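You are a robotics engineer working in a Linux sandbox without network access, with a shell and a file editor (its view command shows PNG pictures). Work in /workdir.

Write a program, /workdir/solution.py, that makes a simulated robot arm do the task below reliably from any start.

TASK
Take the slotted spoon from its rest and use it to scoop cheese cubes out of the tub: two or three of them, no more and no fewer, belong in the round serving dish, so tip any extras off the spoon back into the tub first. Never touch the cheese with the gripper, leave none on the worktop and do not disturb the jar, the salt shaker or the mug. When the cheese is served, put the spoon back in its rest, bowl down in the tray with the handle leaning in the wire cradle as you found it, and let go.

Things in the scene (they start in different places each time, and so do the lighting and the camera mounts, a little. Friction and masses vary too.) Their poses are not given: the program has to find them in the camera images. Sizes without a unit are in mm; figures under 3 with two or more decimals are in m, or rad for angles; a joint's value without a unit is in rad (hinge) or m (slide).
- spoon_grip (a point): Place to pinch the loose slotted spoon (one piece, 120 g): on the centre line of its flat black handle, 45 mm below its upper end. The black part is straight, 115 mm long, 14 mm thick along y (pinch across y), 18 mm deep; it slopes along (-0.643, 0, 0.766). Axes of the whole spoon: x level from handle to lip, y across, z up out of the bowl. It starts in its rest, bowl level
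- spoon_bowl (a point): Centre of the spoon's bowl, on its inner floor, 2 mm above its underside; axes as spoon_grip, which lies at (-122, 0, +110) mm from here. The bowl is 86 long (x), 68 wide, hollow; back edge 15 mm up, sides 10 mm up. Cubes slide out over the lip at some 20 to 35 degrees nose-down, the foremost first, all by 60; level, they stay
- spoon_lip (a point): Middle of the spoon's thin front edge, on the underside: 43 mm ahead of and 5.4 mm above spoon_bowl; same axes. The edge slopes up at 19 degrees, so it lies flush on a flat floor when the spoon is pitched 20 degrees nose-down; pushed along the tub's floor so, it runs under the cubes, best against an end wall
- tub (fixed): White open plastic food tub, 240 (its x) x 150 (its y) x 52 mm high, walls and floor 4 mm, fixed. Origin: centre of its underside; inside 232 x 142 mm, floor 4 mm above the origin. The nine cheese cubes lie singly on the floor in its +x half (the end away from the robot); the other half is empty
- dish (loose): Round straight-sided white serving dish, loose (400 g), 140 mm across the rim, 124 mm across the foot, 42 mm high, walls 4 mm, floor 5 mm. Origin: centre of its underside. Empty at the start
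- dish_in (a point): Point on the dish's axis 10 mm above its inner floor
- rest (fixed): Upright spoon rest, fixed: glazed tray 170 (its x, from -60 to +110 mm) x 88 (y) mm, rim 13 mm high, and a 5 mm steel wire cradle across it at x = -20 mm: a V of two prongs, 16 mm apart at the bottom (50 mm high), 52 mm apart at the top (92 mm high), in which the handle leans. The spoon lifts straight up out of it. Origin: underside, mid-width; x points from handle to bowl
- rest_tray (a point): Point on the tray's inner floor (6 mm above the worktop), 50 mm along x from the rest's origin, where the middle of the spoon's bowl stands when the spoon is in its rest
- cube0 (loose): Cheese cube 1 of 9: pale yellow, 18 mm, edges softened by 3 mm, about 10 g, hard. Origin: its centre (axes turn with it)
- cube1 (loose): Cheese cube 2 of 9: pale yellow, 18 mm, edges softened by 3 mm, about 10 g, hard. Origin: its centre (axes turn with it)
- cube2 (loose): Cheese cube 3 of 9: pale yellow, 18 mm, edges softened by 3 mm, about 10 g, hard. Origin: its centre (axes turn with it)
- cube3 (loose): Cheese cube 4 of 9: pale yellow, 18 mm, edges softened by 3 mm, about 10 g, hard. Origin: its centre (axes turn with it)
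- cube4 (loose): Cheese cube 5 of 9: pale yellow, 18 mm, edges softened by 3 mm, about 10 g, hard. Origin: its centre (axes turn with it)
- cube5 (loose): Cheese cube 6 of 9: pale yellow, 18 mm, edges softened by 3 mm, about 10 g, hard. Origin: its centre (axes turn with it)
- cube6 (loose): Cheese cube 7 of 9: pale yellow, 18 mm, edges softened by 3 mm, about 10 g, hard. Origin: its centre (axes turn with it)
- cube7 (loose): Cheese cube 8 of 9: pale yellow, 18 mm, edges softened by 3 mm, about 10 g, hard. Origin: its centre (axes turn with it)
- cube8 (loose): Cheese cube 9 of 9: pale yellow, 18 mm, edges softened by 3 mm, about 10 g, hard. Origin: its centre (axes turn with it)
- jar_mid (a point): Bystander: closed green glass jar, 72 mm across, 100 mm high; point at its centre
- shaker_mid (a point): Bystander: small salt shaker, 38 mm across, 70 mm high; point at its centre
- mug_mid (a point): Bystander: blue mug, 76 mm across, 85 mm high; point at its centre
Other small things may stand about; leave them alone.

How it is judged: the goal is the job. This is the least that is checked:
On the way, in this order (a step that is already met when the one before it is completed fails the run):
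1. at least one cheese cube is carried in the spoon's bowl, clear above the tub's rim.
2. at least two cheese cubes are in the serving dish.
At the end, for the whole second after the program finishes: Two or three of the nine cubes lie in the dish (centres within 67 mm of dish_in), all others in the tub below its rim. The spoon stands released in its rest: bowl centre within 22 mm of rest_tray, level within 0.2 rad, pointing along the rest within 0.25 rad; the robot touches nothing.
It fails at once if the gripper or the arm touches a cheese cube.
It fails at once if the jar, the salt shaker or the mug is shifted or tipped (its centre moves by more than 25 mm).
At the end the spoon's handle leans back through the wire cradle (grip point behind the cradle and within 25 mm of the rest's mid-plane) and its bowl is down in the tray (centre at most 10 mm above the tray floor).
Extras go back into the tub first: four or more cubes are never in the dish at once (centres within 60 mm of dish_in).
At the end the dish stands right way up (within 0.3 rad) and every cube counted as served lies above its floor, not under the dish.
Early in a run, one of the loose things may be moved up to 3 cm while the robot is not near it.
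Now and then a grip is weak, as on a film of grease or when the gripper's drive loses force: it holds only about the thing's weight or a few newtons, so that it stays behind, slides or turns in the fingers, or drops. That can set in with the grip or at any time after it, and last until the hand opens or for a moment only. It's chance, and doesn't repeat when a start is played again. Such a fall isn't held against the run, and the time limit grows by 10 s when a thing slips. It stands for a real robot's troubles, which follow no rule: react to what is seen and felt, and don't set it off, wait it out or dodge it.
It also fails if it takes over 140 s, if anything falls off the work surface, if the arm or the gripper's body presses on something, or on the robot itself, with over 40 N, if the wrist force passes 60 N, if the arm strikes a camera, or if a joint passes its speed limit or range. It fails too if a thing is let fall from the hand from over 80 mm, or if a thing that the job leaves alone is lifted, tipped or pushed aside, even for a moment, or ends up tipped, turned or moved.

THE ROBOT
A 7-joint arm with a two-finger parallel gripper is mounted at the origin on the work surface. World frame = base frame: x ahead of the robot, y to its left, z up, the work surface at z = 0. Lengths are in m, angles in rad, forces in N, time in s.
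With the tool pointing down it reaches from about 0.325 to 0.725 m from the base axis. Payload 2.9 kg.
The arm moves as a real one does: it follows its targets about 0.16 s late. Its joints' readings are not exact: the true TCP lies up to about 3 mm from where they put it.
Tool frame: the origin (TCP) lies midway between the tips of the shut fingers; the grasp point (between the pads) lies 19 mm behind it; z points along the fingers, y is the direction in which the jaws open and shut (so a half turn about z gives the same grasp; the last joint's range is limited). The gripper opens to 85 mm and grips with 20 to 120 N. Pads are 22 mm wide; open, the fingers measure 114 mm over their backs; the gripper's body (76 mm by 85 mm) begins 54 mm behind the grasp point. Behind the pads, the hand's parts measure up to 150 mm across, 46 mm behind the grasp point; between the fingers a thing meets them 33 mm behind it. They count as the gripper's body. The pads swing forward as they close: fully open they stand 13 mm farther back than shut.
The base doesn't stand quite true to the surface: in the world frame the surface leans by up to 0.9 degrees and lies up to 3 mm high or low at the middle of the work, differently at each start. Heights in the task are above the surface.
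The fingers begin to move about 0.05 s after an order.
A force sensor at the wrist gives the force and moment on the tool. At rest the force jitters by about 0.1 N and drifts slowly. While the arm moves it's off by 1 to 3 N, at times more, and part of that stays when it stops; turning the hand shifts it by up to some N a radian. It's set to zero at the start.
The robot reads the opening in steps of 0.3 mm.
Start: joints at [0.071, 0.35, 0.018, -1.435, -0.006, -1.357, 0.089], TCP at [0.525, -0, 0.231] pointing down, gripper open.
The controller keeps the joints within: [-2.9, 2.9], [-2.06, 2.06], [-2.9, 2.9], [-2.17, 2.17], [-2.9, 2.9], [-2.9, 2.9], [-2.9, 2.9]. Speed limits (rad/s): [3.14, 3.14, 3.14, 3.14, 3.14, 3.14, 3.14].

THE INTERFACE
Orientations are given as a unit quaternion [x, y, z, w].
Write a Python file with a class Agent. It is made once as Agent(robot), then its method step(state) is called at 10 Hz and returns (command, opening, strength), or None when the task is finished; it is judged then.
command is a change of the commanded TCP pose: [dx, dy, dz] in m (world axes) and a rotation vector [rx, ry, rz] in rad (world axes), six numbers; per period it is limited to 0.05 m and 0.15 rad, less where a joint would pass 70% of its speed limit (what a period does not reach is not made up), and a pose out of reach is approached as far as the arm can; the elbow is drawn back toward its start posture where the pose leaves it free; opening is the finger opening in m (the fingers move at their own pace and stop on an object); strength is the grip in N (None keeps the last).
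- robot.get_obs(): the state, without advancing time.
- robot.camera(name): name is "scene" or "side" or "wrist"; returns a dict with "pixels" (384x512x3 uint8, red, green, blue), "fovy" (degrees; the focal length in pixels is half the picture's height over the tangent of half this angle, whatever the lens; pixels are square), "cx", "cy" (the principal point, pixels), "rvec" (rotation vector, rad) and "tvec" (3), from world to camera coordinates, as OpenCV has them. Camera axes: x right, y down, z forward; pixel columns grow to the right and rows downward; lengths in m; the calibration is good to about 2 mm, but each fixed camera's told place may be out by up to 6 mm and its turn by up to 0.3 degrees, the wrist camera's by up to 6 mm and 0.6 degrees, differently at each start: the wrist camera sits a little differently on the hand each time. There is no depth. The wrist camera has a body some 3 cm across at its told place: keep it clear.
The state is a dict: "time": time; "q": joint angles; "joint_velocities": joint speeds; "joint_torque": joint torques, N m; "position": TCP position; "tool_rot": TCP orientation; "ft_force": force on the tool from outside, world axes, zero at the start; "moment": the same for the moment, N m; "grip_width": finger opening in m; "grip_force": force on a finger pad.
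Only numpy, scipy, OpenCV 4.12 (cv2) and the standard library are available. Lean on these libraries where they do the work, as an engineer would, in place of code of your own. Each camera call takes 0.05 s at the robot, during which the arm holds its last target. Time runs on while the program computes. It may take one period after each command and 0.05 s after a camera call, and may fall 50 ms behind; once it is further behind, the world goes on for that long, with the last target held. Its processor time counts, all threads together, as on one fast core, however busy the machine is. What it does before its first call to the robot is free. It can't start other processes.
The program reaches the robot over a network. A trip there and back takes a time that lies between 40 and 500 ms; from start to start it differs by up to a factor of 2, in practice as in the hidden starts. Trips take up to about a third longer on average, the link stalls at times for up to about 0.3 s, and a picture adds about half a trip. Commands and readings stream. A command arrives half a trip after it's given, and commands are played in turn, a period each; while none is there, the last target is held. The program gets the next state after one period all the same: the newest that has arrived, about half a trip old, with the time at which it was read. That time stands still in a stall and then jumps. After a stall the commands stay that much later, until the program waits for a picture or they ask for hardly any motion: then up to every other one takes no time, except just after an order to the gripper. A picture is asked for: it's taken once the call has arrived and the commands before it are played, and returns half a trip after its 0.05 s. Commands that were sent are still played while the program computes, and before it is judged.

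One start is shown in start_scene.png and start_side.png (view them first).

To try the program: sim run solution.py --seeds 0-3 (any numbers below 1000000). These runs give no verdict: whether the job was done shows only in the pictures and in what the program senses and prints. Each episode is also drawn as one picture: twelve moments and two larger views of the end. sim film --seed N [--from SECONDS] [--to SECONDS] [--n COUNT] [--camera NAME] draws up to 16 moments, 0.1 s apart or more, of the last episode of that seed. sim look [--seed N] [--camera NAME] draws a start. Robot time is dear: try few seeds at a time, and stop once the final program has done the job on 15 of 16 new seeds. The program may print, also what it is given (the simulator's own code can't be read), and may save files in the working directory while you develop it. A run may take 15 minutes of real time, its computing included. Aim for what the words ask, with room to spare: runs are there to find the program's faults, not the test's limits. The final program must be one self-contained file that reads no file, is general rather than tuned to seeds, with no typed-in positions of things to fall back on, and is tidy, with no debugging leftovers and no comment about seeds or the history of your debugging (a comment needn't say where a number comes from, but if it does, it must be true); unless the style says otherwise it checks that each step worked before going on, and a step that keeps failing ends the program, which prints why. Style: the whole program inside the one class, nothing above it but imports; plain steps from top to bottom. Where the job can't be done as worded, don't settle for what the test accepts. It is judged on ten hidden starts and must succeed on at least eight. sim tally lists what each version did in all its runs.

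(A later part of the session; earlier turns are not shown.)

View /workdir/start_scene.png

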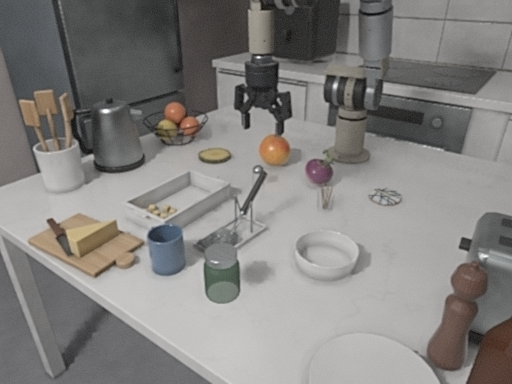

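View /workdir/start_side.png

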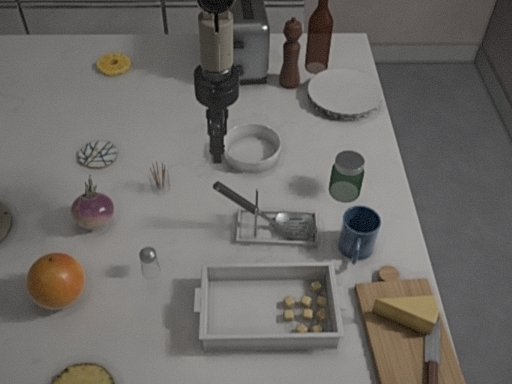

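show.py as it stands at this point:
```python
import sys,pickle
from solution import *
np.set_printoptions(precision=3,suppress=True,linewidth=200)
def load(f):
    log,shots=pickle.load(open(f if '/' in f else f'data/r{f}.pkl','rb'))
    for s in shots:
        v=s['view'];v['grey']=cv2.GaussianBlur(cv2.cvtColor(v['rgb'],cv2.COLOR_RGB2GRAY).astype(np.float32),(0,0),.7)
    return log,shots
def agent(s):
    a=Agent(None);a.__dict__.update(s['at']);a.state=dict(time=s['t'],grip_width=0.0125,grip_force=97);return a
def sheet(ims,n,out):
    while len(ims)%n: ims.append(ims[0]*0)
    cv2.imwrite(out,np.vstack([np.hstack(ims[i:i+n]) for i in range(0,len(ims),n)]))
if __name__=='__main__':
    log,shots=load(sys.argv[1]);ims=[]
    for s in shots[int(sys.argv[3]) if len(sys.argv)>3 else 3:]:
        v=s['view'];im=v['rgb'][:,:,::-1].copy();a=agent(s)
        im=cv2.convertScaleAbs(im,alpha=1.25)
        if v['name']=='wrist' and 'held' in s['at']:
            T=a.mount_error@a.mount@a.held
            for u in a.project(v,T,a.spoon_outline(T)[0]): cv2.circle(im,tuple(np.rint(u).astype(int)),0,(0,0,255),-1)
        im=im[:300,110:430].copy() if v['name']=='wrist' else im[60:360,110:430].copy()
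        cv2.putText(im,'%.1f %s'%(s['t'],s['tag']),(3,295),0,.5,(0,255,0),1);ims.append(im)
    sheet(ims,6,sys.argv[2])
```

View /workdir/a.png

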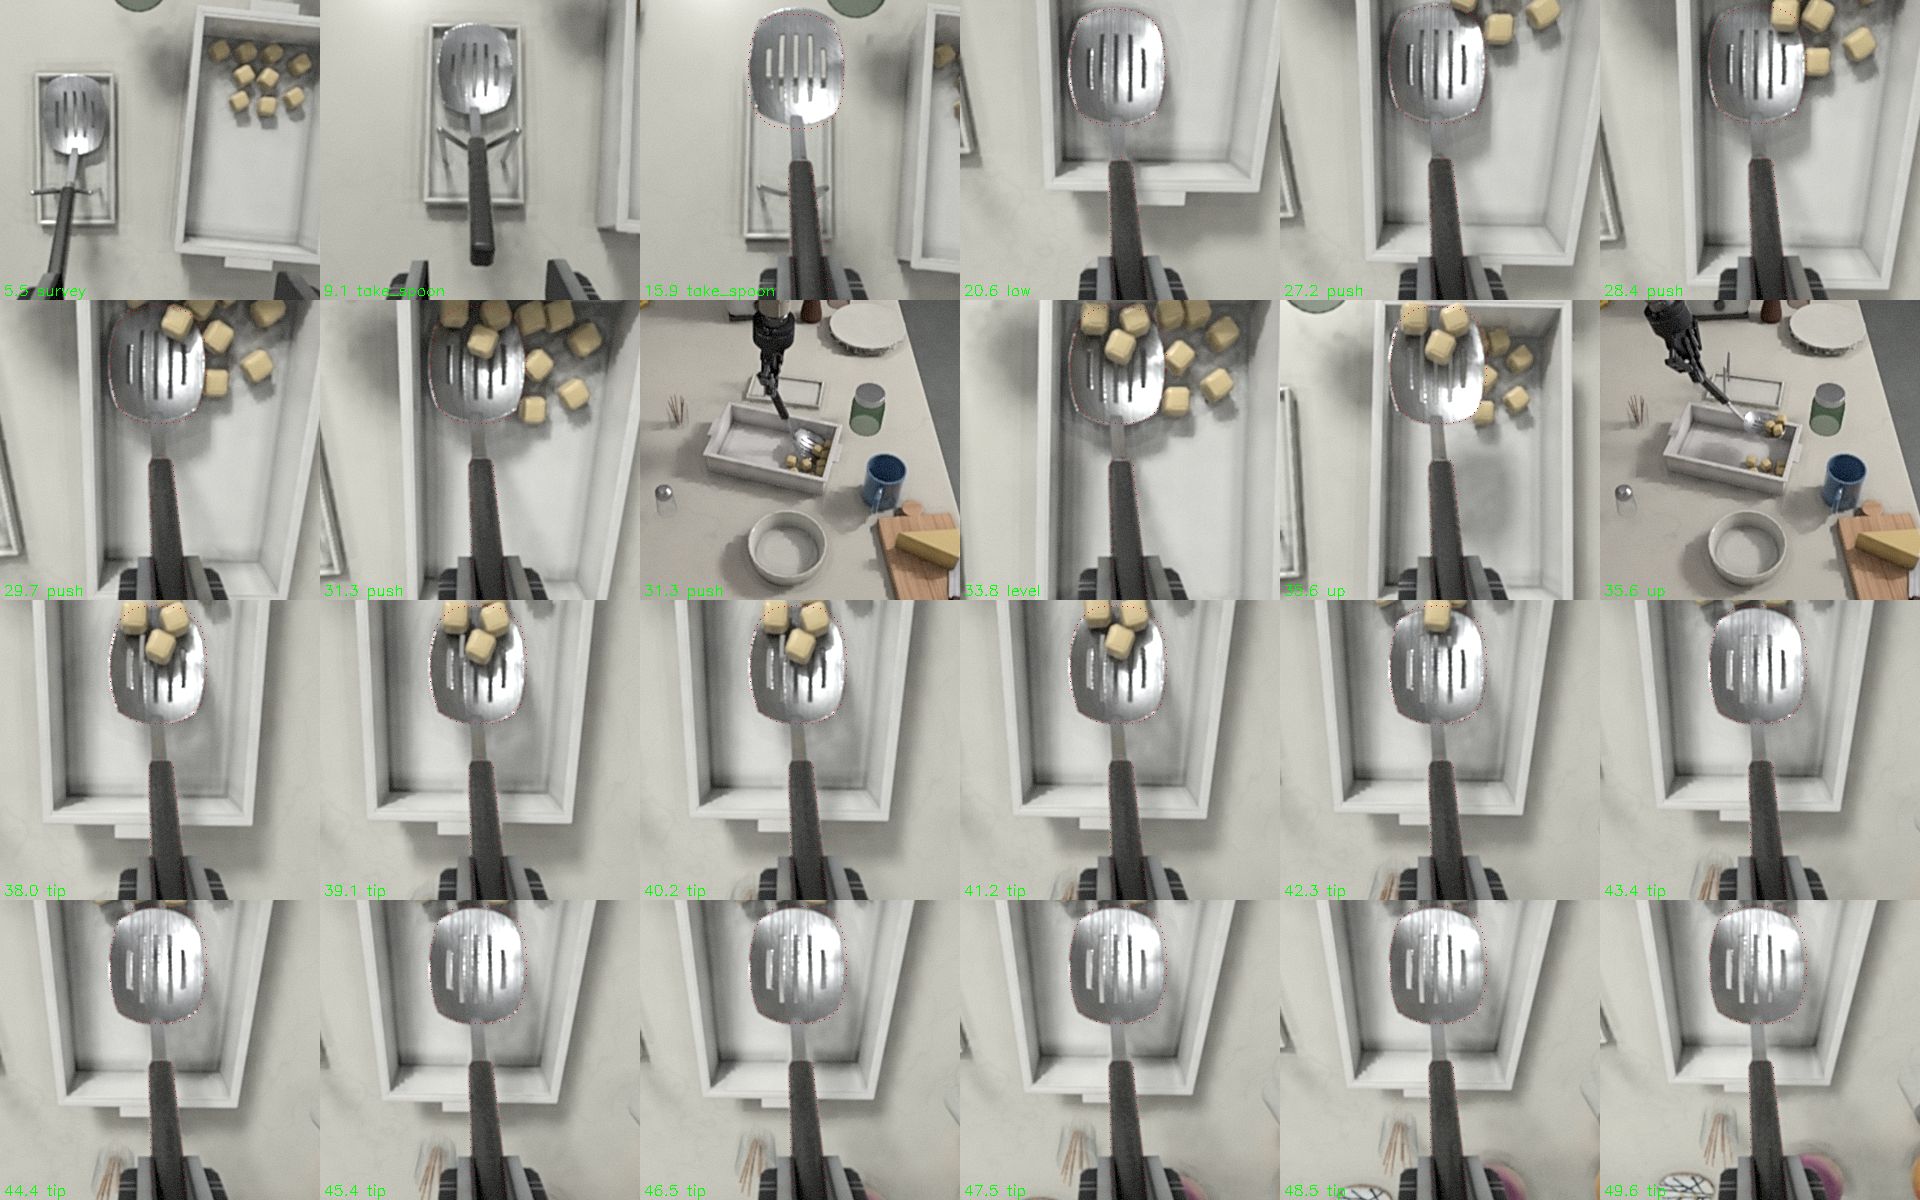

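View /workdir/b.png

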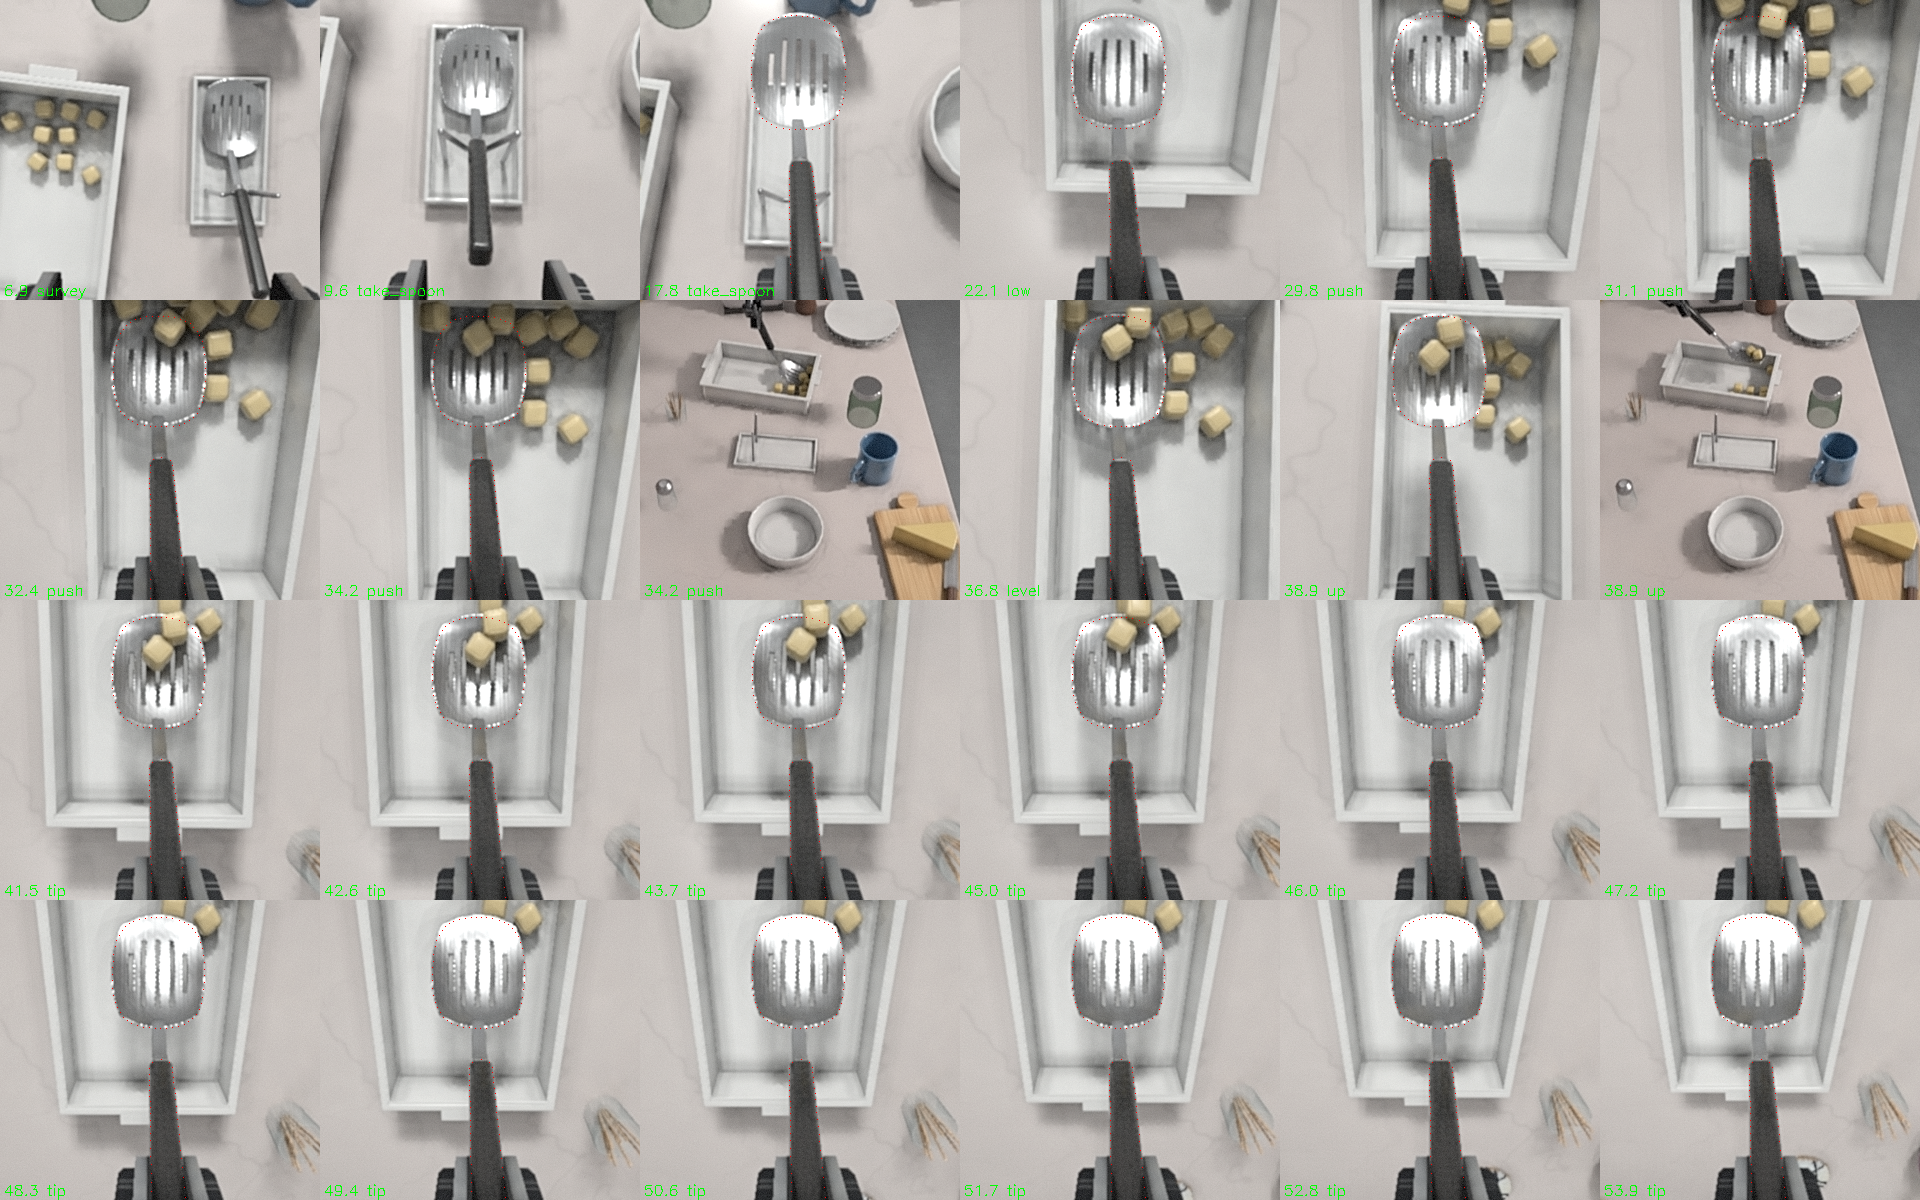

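```bash
cd /workdir; cat > p5.py <<'E'
from show import *
ims=[]
for f in ('2182577','2182688'):
    log,shots=load(f);h0=shots[5]['at']['held']
    row=[]
    for k in (5,6,13):
        s=shots[k];a=agent(s);v=s['view'];T=a.mount_error@a.mount@h0
        M=np.array([[4,0,-4*215.],[0,4,0]]);im=cv2.warpAffine(v['rgb'][:,:,::-1],M,(480,760),flags=cv2.INTER_CUBIC)
        for u in a.project(v,T,a.spoon_outline(T)[0]): cv2.circle(im,tuple(np.rint(M@np.r_[u,1]).astype(int)),1,(0,0,255),-1)
        row.append(im)
    rgb=cv2.GaussianBlur(v['rgb'].astype(np.float32),(0,0),.8);y=(np.minimum(rgb[...,0],rgb[...,1])-rgb[...,2])/(rgb.sum(2)/3+10)
    row.append(cv2.applyColorMap(cv2.warpAffine((y*500).clip(0,255).astype(np.uint8),np.array([[2.5,0,-2.5*215],[0,2.5,0]]),(480,760)),cv2.COLORMAP_JET))
    ims.append(np.hstack(row))
cv2.imwrite('a.png',np.vstack(ims))
for s in range(30):
    rgb=cv2.GaussianBlur(cv2.imread(f'looks/wrist_{s}.png')[:200,:,::-1].astype(np.float32),(0,0),.8);y=(np.minimum(rgb[...,0],rgb[...,1])-rgb[...,2])/(rgb.sum(2)/3+10)
    print(s,np.percentile(y,[1,50,90]),np.percentile(y[y>.2],[20,50,90]) if (y>.2).sum()>50 else '')
E
python3 p5.py
```

View /workdir/a.png

```text
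0 [-0.013  0.04   0.055] [0.212 0.223 0.229]
1 [-0.028  0.017  0.032] [0.204 0.212 0.247]
2 [-0.01   0.018  0.022] [0.212 0.222 0.234]
3 [-0.014  0.02   0.043] [0.216 0.229 0.245]
4 [-0.035  0.037  0.042] [0.213 0.221 0.232]
5 [-0.023  0.027  0.034] [0.211 0.225 0.236]
6 [0.001 0.019 0.025] [0.209 0.22  0.229]
7 [-0.006  0.021  0.029] [0.21  0.223 0.231]
8 [-0.027  0.026  0.042] [0.217 0.231 0.258]
9 [-0.021  0.031  0.038] [0.206 0.213 0.223]
10 [-0.024  0.026  0.034] [0.212 0.226 0.235]
11 [-0.022  0.018  0.035] [0.214 0.227 0.241]
12 [-0.016  0.013  0.018] [0.209 0.22  0.228]
13 [0.002 0.018 0.034] [0.207 0.215 0.221]
14 [-0.019  0.011  0.017] [0.209 0.217 0.235]
15 [-0.011  0.022  0.027] [0.206 0.212 0.222]
16 [-0.022  0.004  0.032] [0.207 0.214 0.222]
17 [-0.022  0.017  0.025] [0.211 0.22  0.239]
18 [-0.027  0.019  0.026] [0.215 0.227 0.242]
19 [-0.     0.029  0.034] [0.209 0.222 0.235]
20 [-0.018  0.017  0.021] [0.212 0.223 0.237]
21 [-0.     0.03   0.035] [0.208 0.22  0.231]
22 [-0.036  0.014  0.03 ] [0.21  0.221 0.23 ]
23 [-0.026  0.015  0.033] [0.212 0.223 0.239]
24 [-0.009  0.008  0.012] [0.212 0.22  0.237]
25 [-0.031  0.015  0.04 ] [0.21  0.22  0.234]
26 [-0.02   0.02   0.026] [0.213 0.224 0.237]
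27 [-0.038  0.006  0.02 ] [0.212 0.223 0.24 ]
28 [0.002 0.013 0.024] [0.217 0.226 0.24 ]
29 [-0.036  0.018  0.042] [0.216 0.229 0.246]
```

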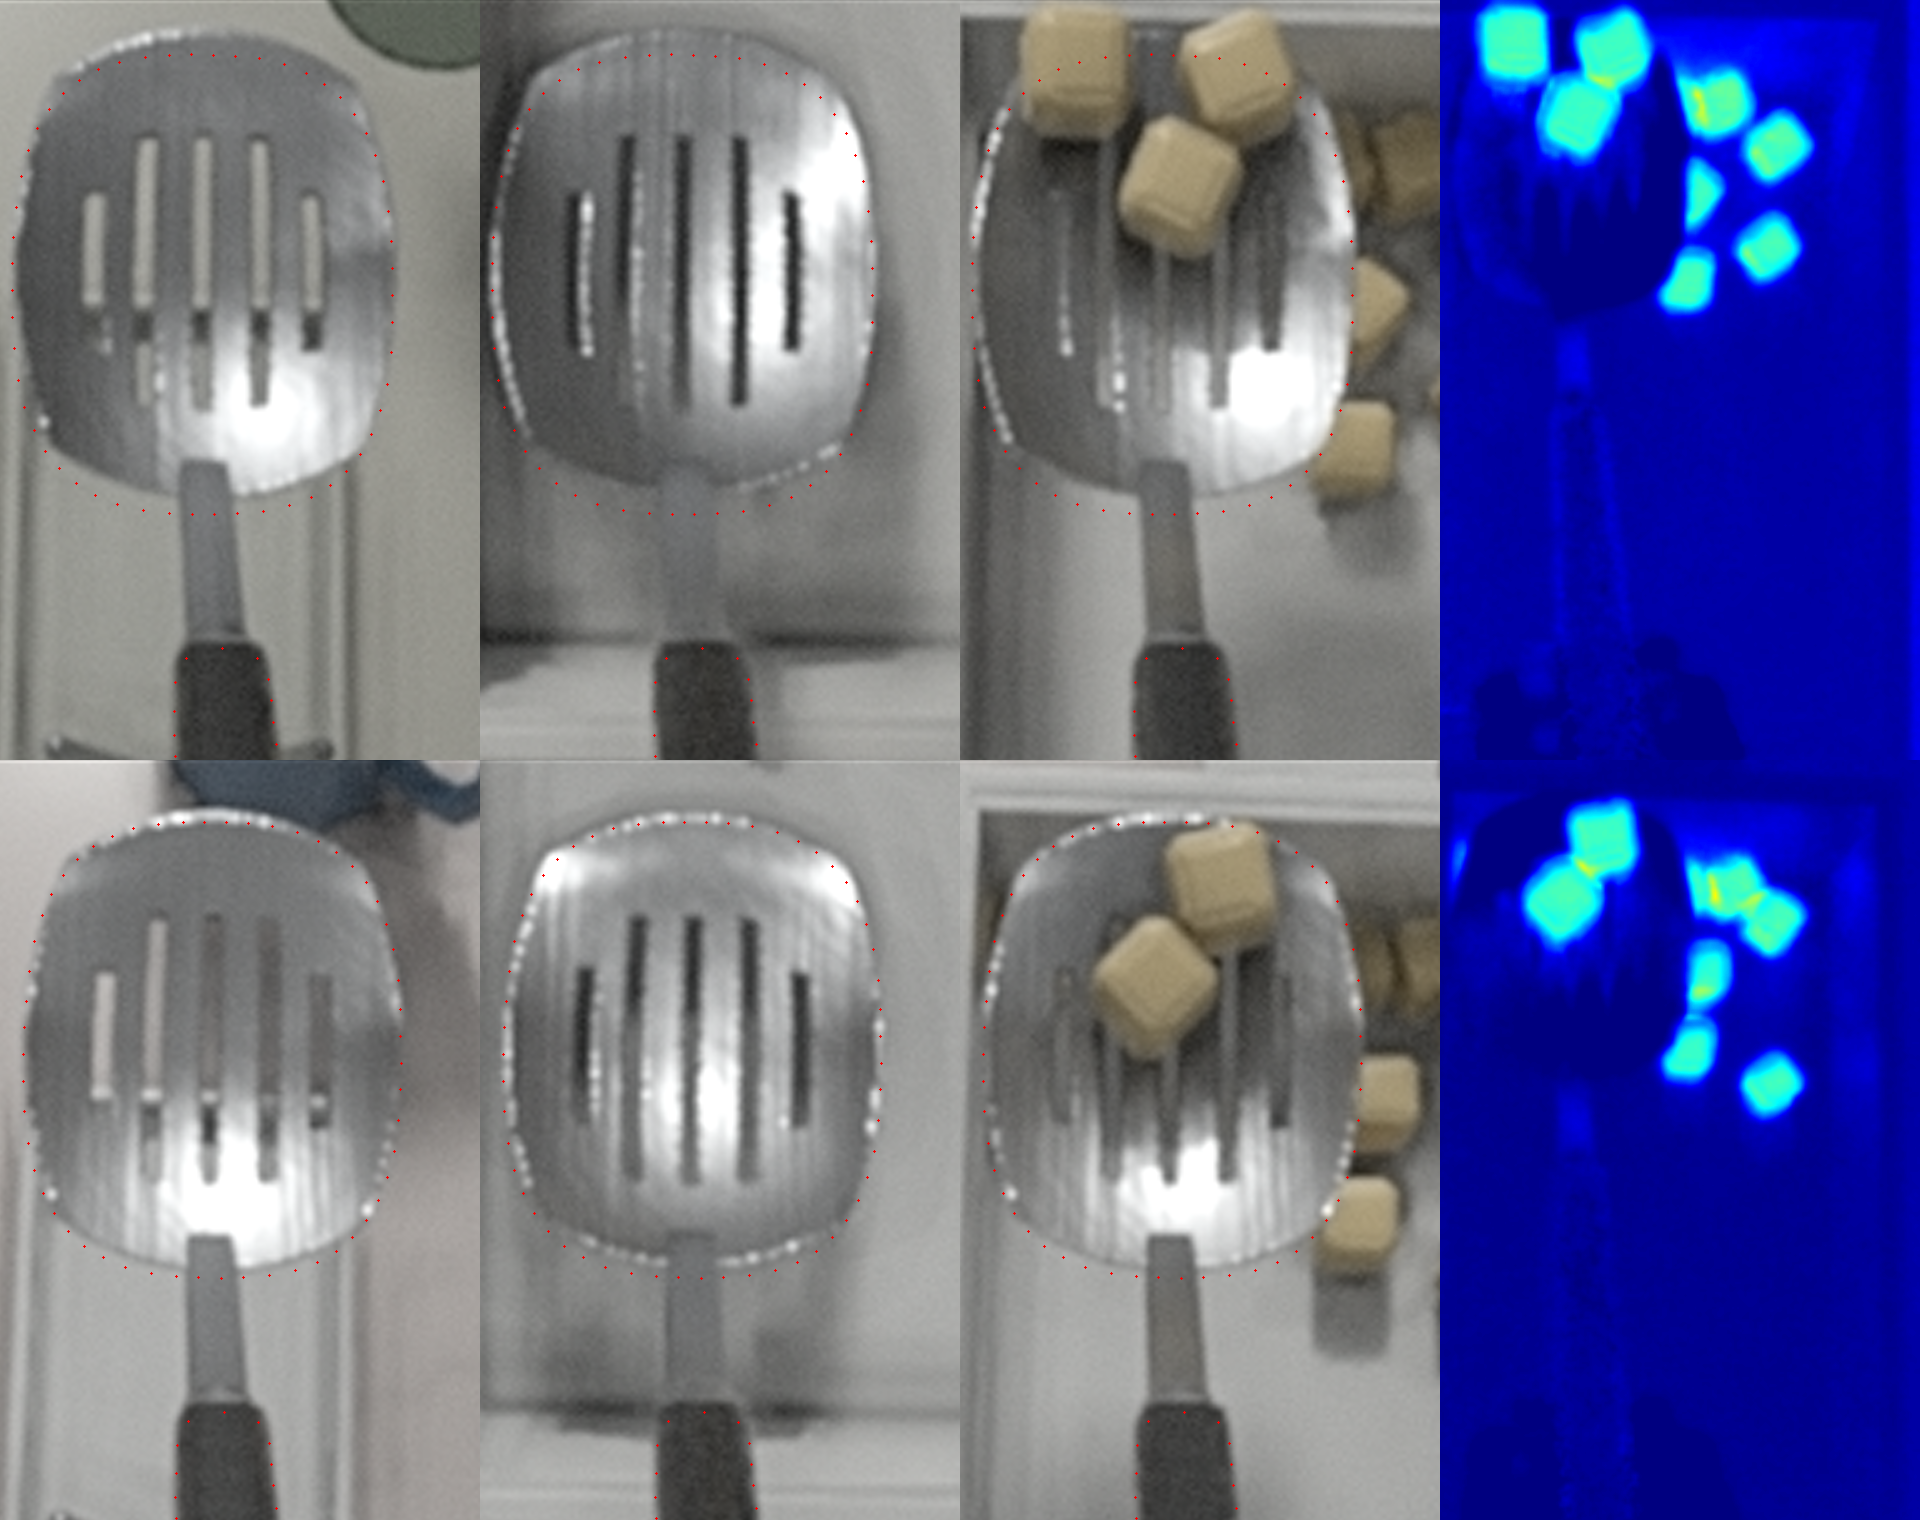

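```bash
cd /workdir; python3 - <<'E'
from show import *
for f in ('2182577','2182688'):
    log,shots=load(f);a=agent(shots[-1])
    for s in log[::2]:
        if 9<s['time']<17.5:
            a.state=s
            print('%.2f'%s['time'],((s['position']-s['target'][:3,3])*1000).round(1),(a.turn(s['target'],a.tool())*57.3).round(2),s['ft_force'].round(1),round(s['grip_width'],4),round(s['grip_force']),abs(s['joint_velocities']).max().round(3),s['q'][3].round(2))
E
```

```text
9.82 [-2.9  0.4  6. ] [ 0.02 -0.18 -0.02] [ 0.1 -0.2  0.7] 0.0499 0 0.0 -1.88
10.02 [-10.1   1.9  19.7] [ 0.18 -0.51 -0.05] [-0.1 -0.2  0.8] 0.0499 0 0.001 -1.89
10.22 [-18.4   3.8  35.7] [ 0.39 -0.91 -0.08] [-0.3  0.1  1. ] 0.0499 0 0.049 -1.88
10.43 [-23.1   5.9  43.4] [ 0.48 -1.08  0.05] [0.1 0.3 0.9] 0.0499 0 0.142 -1.88
10.62 [-21.9   5.2  40.9] [ 0.42 -1.   -0.  ] [ 0.2 -0.5  0.6] 0.0499 0 0.154 -1.88
10.83 [-13.8   3.1  26.6] [ 0.26 -0.67 -0.03] [-0.2 -0.3  0.6] 0.0499 0 0.196 -1.87
11.03 [-5.9  1.  11.8] [ 0.08 -0.31 -0.04] [ 0.3 -0.4  0.6] 0.0499 0 0.159 -1.87
11.22 [-1.3 -0.   3. ] [-0.03 -0.1  -0.02] [0.1 0.1 0.4] 0.0499 0 0.071 -1.86
11.43 [ 0.6 -1.7  0.9] [-0.05 -0.06 -0.17] [ 0.  -0.   0.4] 0.0499 0 0.033 -1.86
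11.62 [ 0.4 -1.   0.6] [-0.04 -0.06 -0.1 ] [-0.1  0.   0.8] 0.0499 0 0.037 -1.85
11.77 [ 0.2 -0.5  0.5] [-0.04 -0.05 -0.04] [ 0.  -0.1  0.6] 0.0499 0 0.033 -1.85
12.01 [ 0.1 -0.2  0.5] [-0.05 -0.05 -0.  ] [ 0.2 -0.1  0.5] 0.0499 0 0.031 -1.85
12.22 [ 0.1 -0.2  0.5] [-0.05 -0.05 -0.  ] [0.1 0.1 0.6] 0.0499 0 0.029 -1.85
12.43 [ 0.1 -0.2  0.5] [-0.05 -0.05 -0.  ] [0.1 0.1 0.6] 0.0499 0 0.027 -1.85
12.63 [ 0.1 -0.2  0.5] [-0.05 -0.05  0.  ] [0.2 0.1 0.7] 0.0499 0 0.026 -1.85
12.83 [ 0.1 -0.2  0.5] [-0.05 -0.05 -0.  ] [0.2 0.1 0.7] 0.0499 0 0.024 -1.85
13.03 [ 0.1 -0.2  0.4] [-0.05 -0.05 -0.01] [ 0.2 -0.   0.6] 0.0499 0 0.024 -1.85
13.19 [ 0.1 -0.2  0.5] [-0.05 -0.05 -0.  ] [0.3 0.1 0.5] 0.0279 0 0.023 -1.84
13.41 [0.1 0.1 0.6] [-0.1  -0.05  0.17] [-0.9  0.3  1.8] 0.0128 97 0.022 -1.84
13.62 [0.1 0.  0.6] [-0.11 -0.04  0.19] [-1.5  0.4  2.5] 0.0128 97 0.02 -1.84
13.78 [ 0.1  0.  -1. ] [-0.11 -0.04  0.19] [-1.7  0.7  2.9] 0.0128 97 0.019 -1.84
14.02 [  0.1   0.1 -12.4] [-0.11 -0.04  0.2 ] [-2.1  0.7  3.5] 0.0128 97 0.017 -1.84
14.22 [  0.1   0.  -31.5] [-0.07 -0.05  0.1 ] [-2.2  1.   3.5] 0.0128 97 0.015 -1.84
14.43 [  0.1  -0.1 -53.8] [-0.09  0.02  0.04] [ 0.   0.5 -0.7] 0.0128 97 0.094 -1.84
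14.63 [ -0.   -1.8 -66.2] [-0.31  0.12 -0.1 ] [ 0.1 -0.2 -1.2] 0.0125 97 0.192 -1.82
14.82 [  0.1  -0.5 -65.5] [-0.15 -0.04 -0.01] [-0.5  0.3 -0.6] 0.0125 97 0.261 -1.8
15.03 [  0.2  -0.1 -54. ] [-0.07 -0.07  0.  ] [-0.2 -0.2 -1. ] 0.0125 97 0.287 -1.77
15.23 [  0.3  -0.2 -32.1] [-0.05 -0.08 -0.02] [ 0.4  0.2 -0.8] 0.0125 97 0.263 -1.74
15.43 [  0.2  -0.3 -13.6] [-0.04 -0.07 -0.02] [ 0.3 -0.1 -0.6] 0.0125 97 0.191 -1.71
15.61 [ 0.2 -0.2 -3.5] [-0.03 -0.07 -0.01] [ 0.5 -0.1 -0.3] 0.0125 97 0.092 -1.7
15.78 [ 0.  -0.3 -0.3] [-0.05 -0.04 -0.01] [ 0.5  0.3 -0.7] 0.0125 97 0.021 -1.69
16.62 [ 4.4 10.9 -5. ] [-0.54 -1.86  0.38] [ 0.1  0.2 -0.7] 0.0125 97 0.001 -1.69
16.85 [ 14.5  38.4 -18. ] [-1.95 -6.45  1.39] [ 0.1  0.3 -0.6] 0.0125 97 0.001 -1.69
17.03 [ 25.8  73.4 -33.3] [ -3.93 -12.32   2.76] [-0.1  0.4 -0.4] 0.0125 97 0.101 -1.69
17.18 [ 33.  103.7 -44.1] [ -5.46 -17.11   3.88] [-0.3  1.  -1. ] 0.0125 97 0.344 -1.68
17.43 [ 29.4 103.4 -40.3] [ -5.53 -16.96   3.7 ] [-0.3  0.2 -1.6] 0.0125 97 0.588 -1.64
9.04 [14.9 16.8 21.7] [ 0.52  2.23 -0.35] [-0.4 -0.6 -0. ] 0.0499 0 0.67 -2.02
9.25 [2.2 3.5 4.4] [ 0.31  0.48 -0.26] [-0.1 -0.2 -0.6] 0.0499 0 0.247 -2.11
9.43 [0.4 0.9 1.1] [ 0.15  0.02 -0.08] [0.1 0.  0.3] 0.0499 0 0.043 -2.13
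9.57 [-0.4  0.4  2. ] [ 0.1  -0.02 -0.04] [-0.2 -0.5  0.2] 0.0499 0 0.009 -2.13
10.59 [-4.9  0.7 11.4] [ 0.16  0.11 -0.07] [-0.1 -0.4  0.3] 0.0499 0 0.001 -2.13
10.78 [-12.1   1.8  26.8] [ 0.36  0.36 -0.16] [-0.1 -0.3  0.2] 0.0499 0 0.001 -2.14
10.99 [-18.4   2.8  42. ] [ 0.59  0.46 -0.24] [ 0.1 -0.6  0.3] 0.0499 0 0.112 -2.14
11.12 [-23.1   3.6  51.6] [ 0.69  0.68 -0.3 ] [-0.3 -0.1  0.7] 0.0499 0 0.178 -2.14
11.36 [-21.8   3.4  48.2] [ 0.64  0.7  -0.28] [-0.4 -0.7 -0.1] 0.0499 0 0.242 -2.15
11.58 [-14.4   2.2  31.6] [ 0.42  0.48 -0.19] [ 0.2 -0.3 -0.6] 0.0499 0 0.297 -2.15
11.79 [-6.9  1.1 15.2] [ 0.2   0.24 -0.09] [ 0.1 -0.3  0.6] 0.0499 0 0.246 -2.15
11.95 [-2.8  0.3  5.9] [0.03 0.1  0.01] [ 0.3 -0.3  0.6] 0.0499 0 0.154 -2.15
12.18 [-1.2 -0.5  0.1] [-0.12  0.09  0.09] [ 0.3 -0.2 -0. ] 0.0499 0 0.052 -2.15
12.39 [-2.2 -0.7 -1.3] [-0.08  0.2   0.01] [-0.2 -0.3 -0.1] 0.0499 0 0.05 -2.15
12.52 [-1.3 -0.5 -0.7] [-0.04  0.11  0.01] [ 0.3 -0.6 -0.1] 0.0499 0 0.043 -2.15
12.78 [-0.3 -0.2 -0. ] [-0.01  0.01 -0.01] [ 0.  -0.3  0.1] 0.0499 0 0.037 -2.14
12.91 [-0.1 -0.2  0.1] [ 0.   -0.01 -0.01] [-0.  -0.4  0.1] 0.0499 0 0.036 -2.14
13.19 [ 0.  -0.1  0.2] [ 0.01 -0.03 -0.01] [-0.1 -0.5  0. ] 0.0499 0 0.035 -2.14
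13.38 [ 0.1 -0.1  0.2] [ 0.01 -0.03 -0.01] [-0.1 -0.5  0.1] 0.0499 0 0.033 -2.14
13.58 [ 0.1 -0.   0.2] [ 0.01 -0.04 -0.  ] [-0.2 -0.6  0.1] 0.0499 0 0.031 -2.14
13.70 [ 0.1 -0.   0.2] [ 0.01 -0.04 -0.  ] [-0.1 -0.5  0.1] 0.0499 0 0.031 -2.14
13.97 [ 0.1 -0.   0.2] [ 0.01 -0.05  0.  ] [ 0.  -0.5 -0.1] 0.033 0 0.028 -2.13
14.18 [0.1 0.  0.3] [ 0.15 -0.07 -0.25] [-1.6 -0.1  1.7] 0.0128 97 0.027 -2.13
14.34 [ 0.1 -0.1  0.3] [ 0.11 -0.07 -0.17] [-2.  0.  2.] 0.0128 97 0.034 -2.13
14.58 [ 0.2 -0.1 -1.3] [ 0.05 -0.06 -0.07] [-3. -0.  3.] 0.0128 97 0.026 -2.13
14.77 [  0.2  -0.1 -12.7] [ 0.04 -0.06 -0.04] [-3.4 -0.1  3.5] 0.0128 97 0.023 -2.13
14.99 [  0.1  -0.1 -31.8] [ 0.03 -0.06 -0.03] [-4.1 -0.2  4.1] 0.0128 97 0.022 -2.13
15.10 [  0.2  -0.1 -54.7] [ 0.02 -0.06 -0.01] [-2.3 -0.3  1.4] 0.0128 97 0.025 -2.13
15.38 [ -0.8  -0.3 -71. ] [-0.16  0.28  0.  ] [-0.2 -0.  -1.3] 0.0128 97 0.198 -2.12
15.54 [ -0.3  -0.1 -76.3] [-0.03  0.11 -0.04] [-0.4 -0.3 -1.6] 0.0128 97 0.287 -2.1
15.78 [ -0.2   0.  -61.7] [ 0.17  0.04 -0.2 ] [-0.2  0.1 -0.8] 0.0128 97 0.348 -2.07
15.95 [ -0.4  -0.4 -44.3] [ 0.27  0.03 -0.34] [ 0.8 -0.4 -1. ] 0.0128 97 0.342 -2.04
16.18 [ -0.5  -1.7 -20. ] [ 0.22  0.01 -0.4 ] [-0.2 -0.4 -1.2] 0.0128 97 0.265 -2.01
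16.39 [-0.1 -0.5 -5.4] [ 0.11 -0.03 -0.14] [ 0.1 -0.7 -1.1] 0.0128 97 0.131 -1.99
16.57 [-0.1  0.9 -0.8] [ 0.05 -0.02  0.07] [ 0.  -0.2 -1.2] 0.0128 97 0.03 -1.98
16.77 [-0.1  0.8 -0.1] [ 0.01 -0.    0.09] [-0.1 -0.3 -1.4] 0.0128 97 0.024 -1.98
16.98 [0.1 0.2 0.2] [-0.01 -0.03  0.06] [-0.1 -0.3 -1.5] 0.0128 97 0.021 -1.98
17.19 [ 0.4 -0.   0.6] [ 0.01 -0.07  0.  ] [-0.2 -0.4 -1.5] 0.0128 97 0.016 -1.98
17.38 [ 0.6 -0.   0.8] [ 0.02 -0.1  -0.01] [-0.2 -0.2 -1.5] 0.0128 97 0.016 -1.98
```

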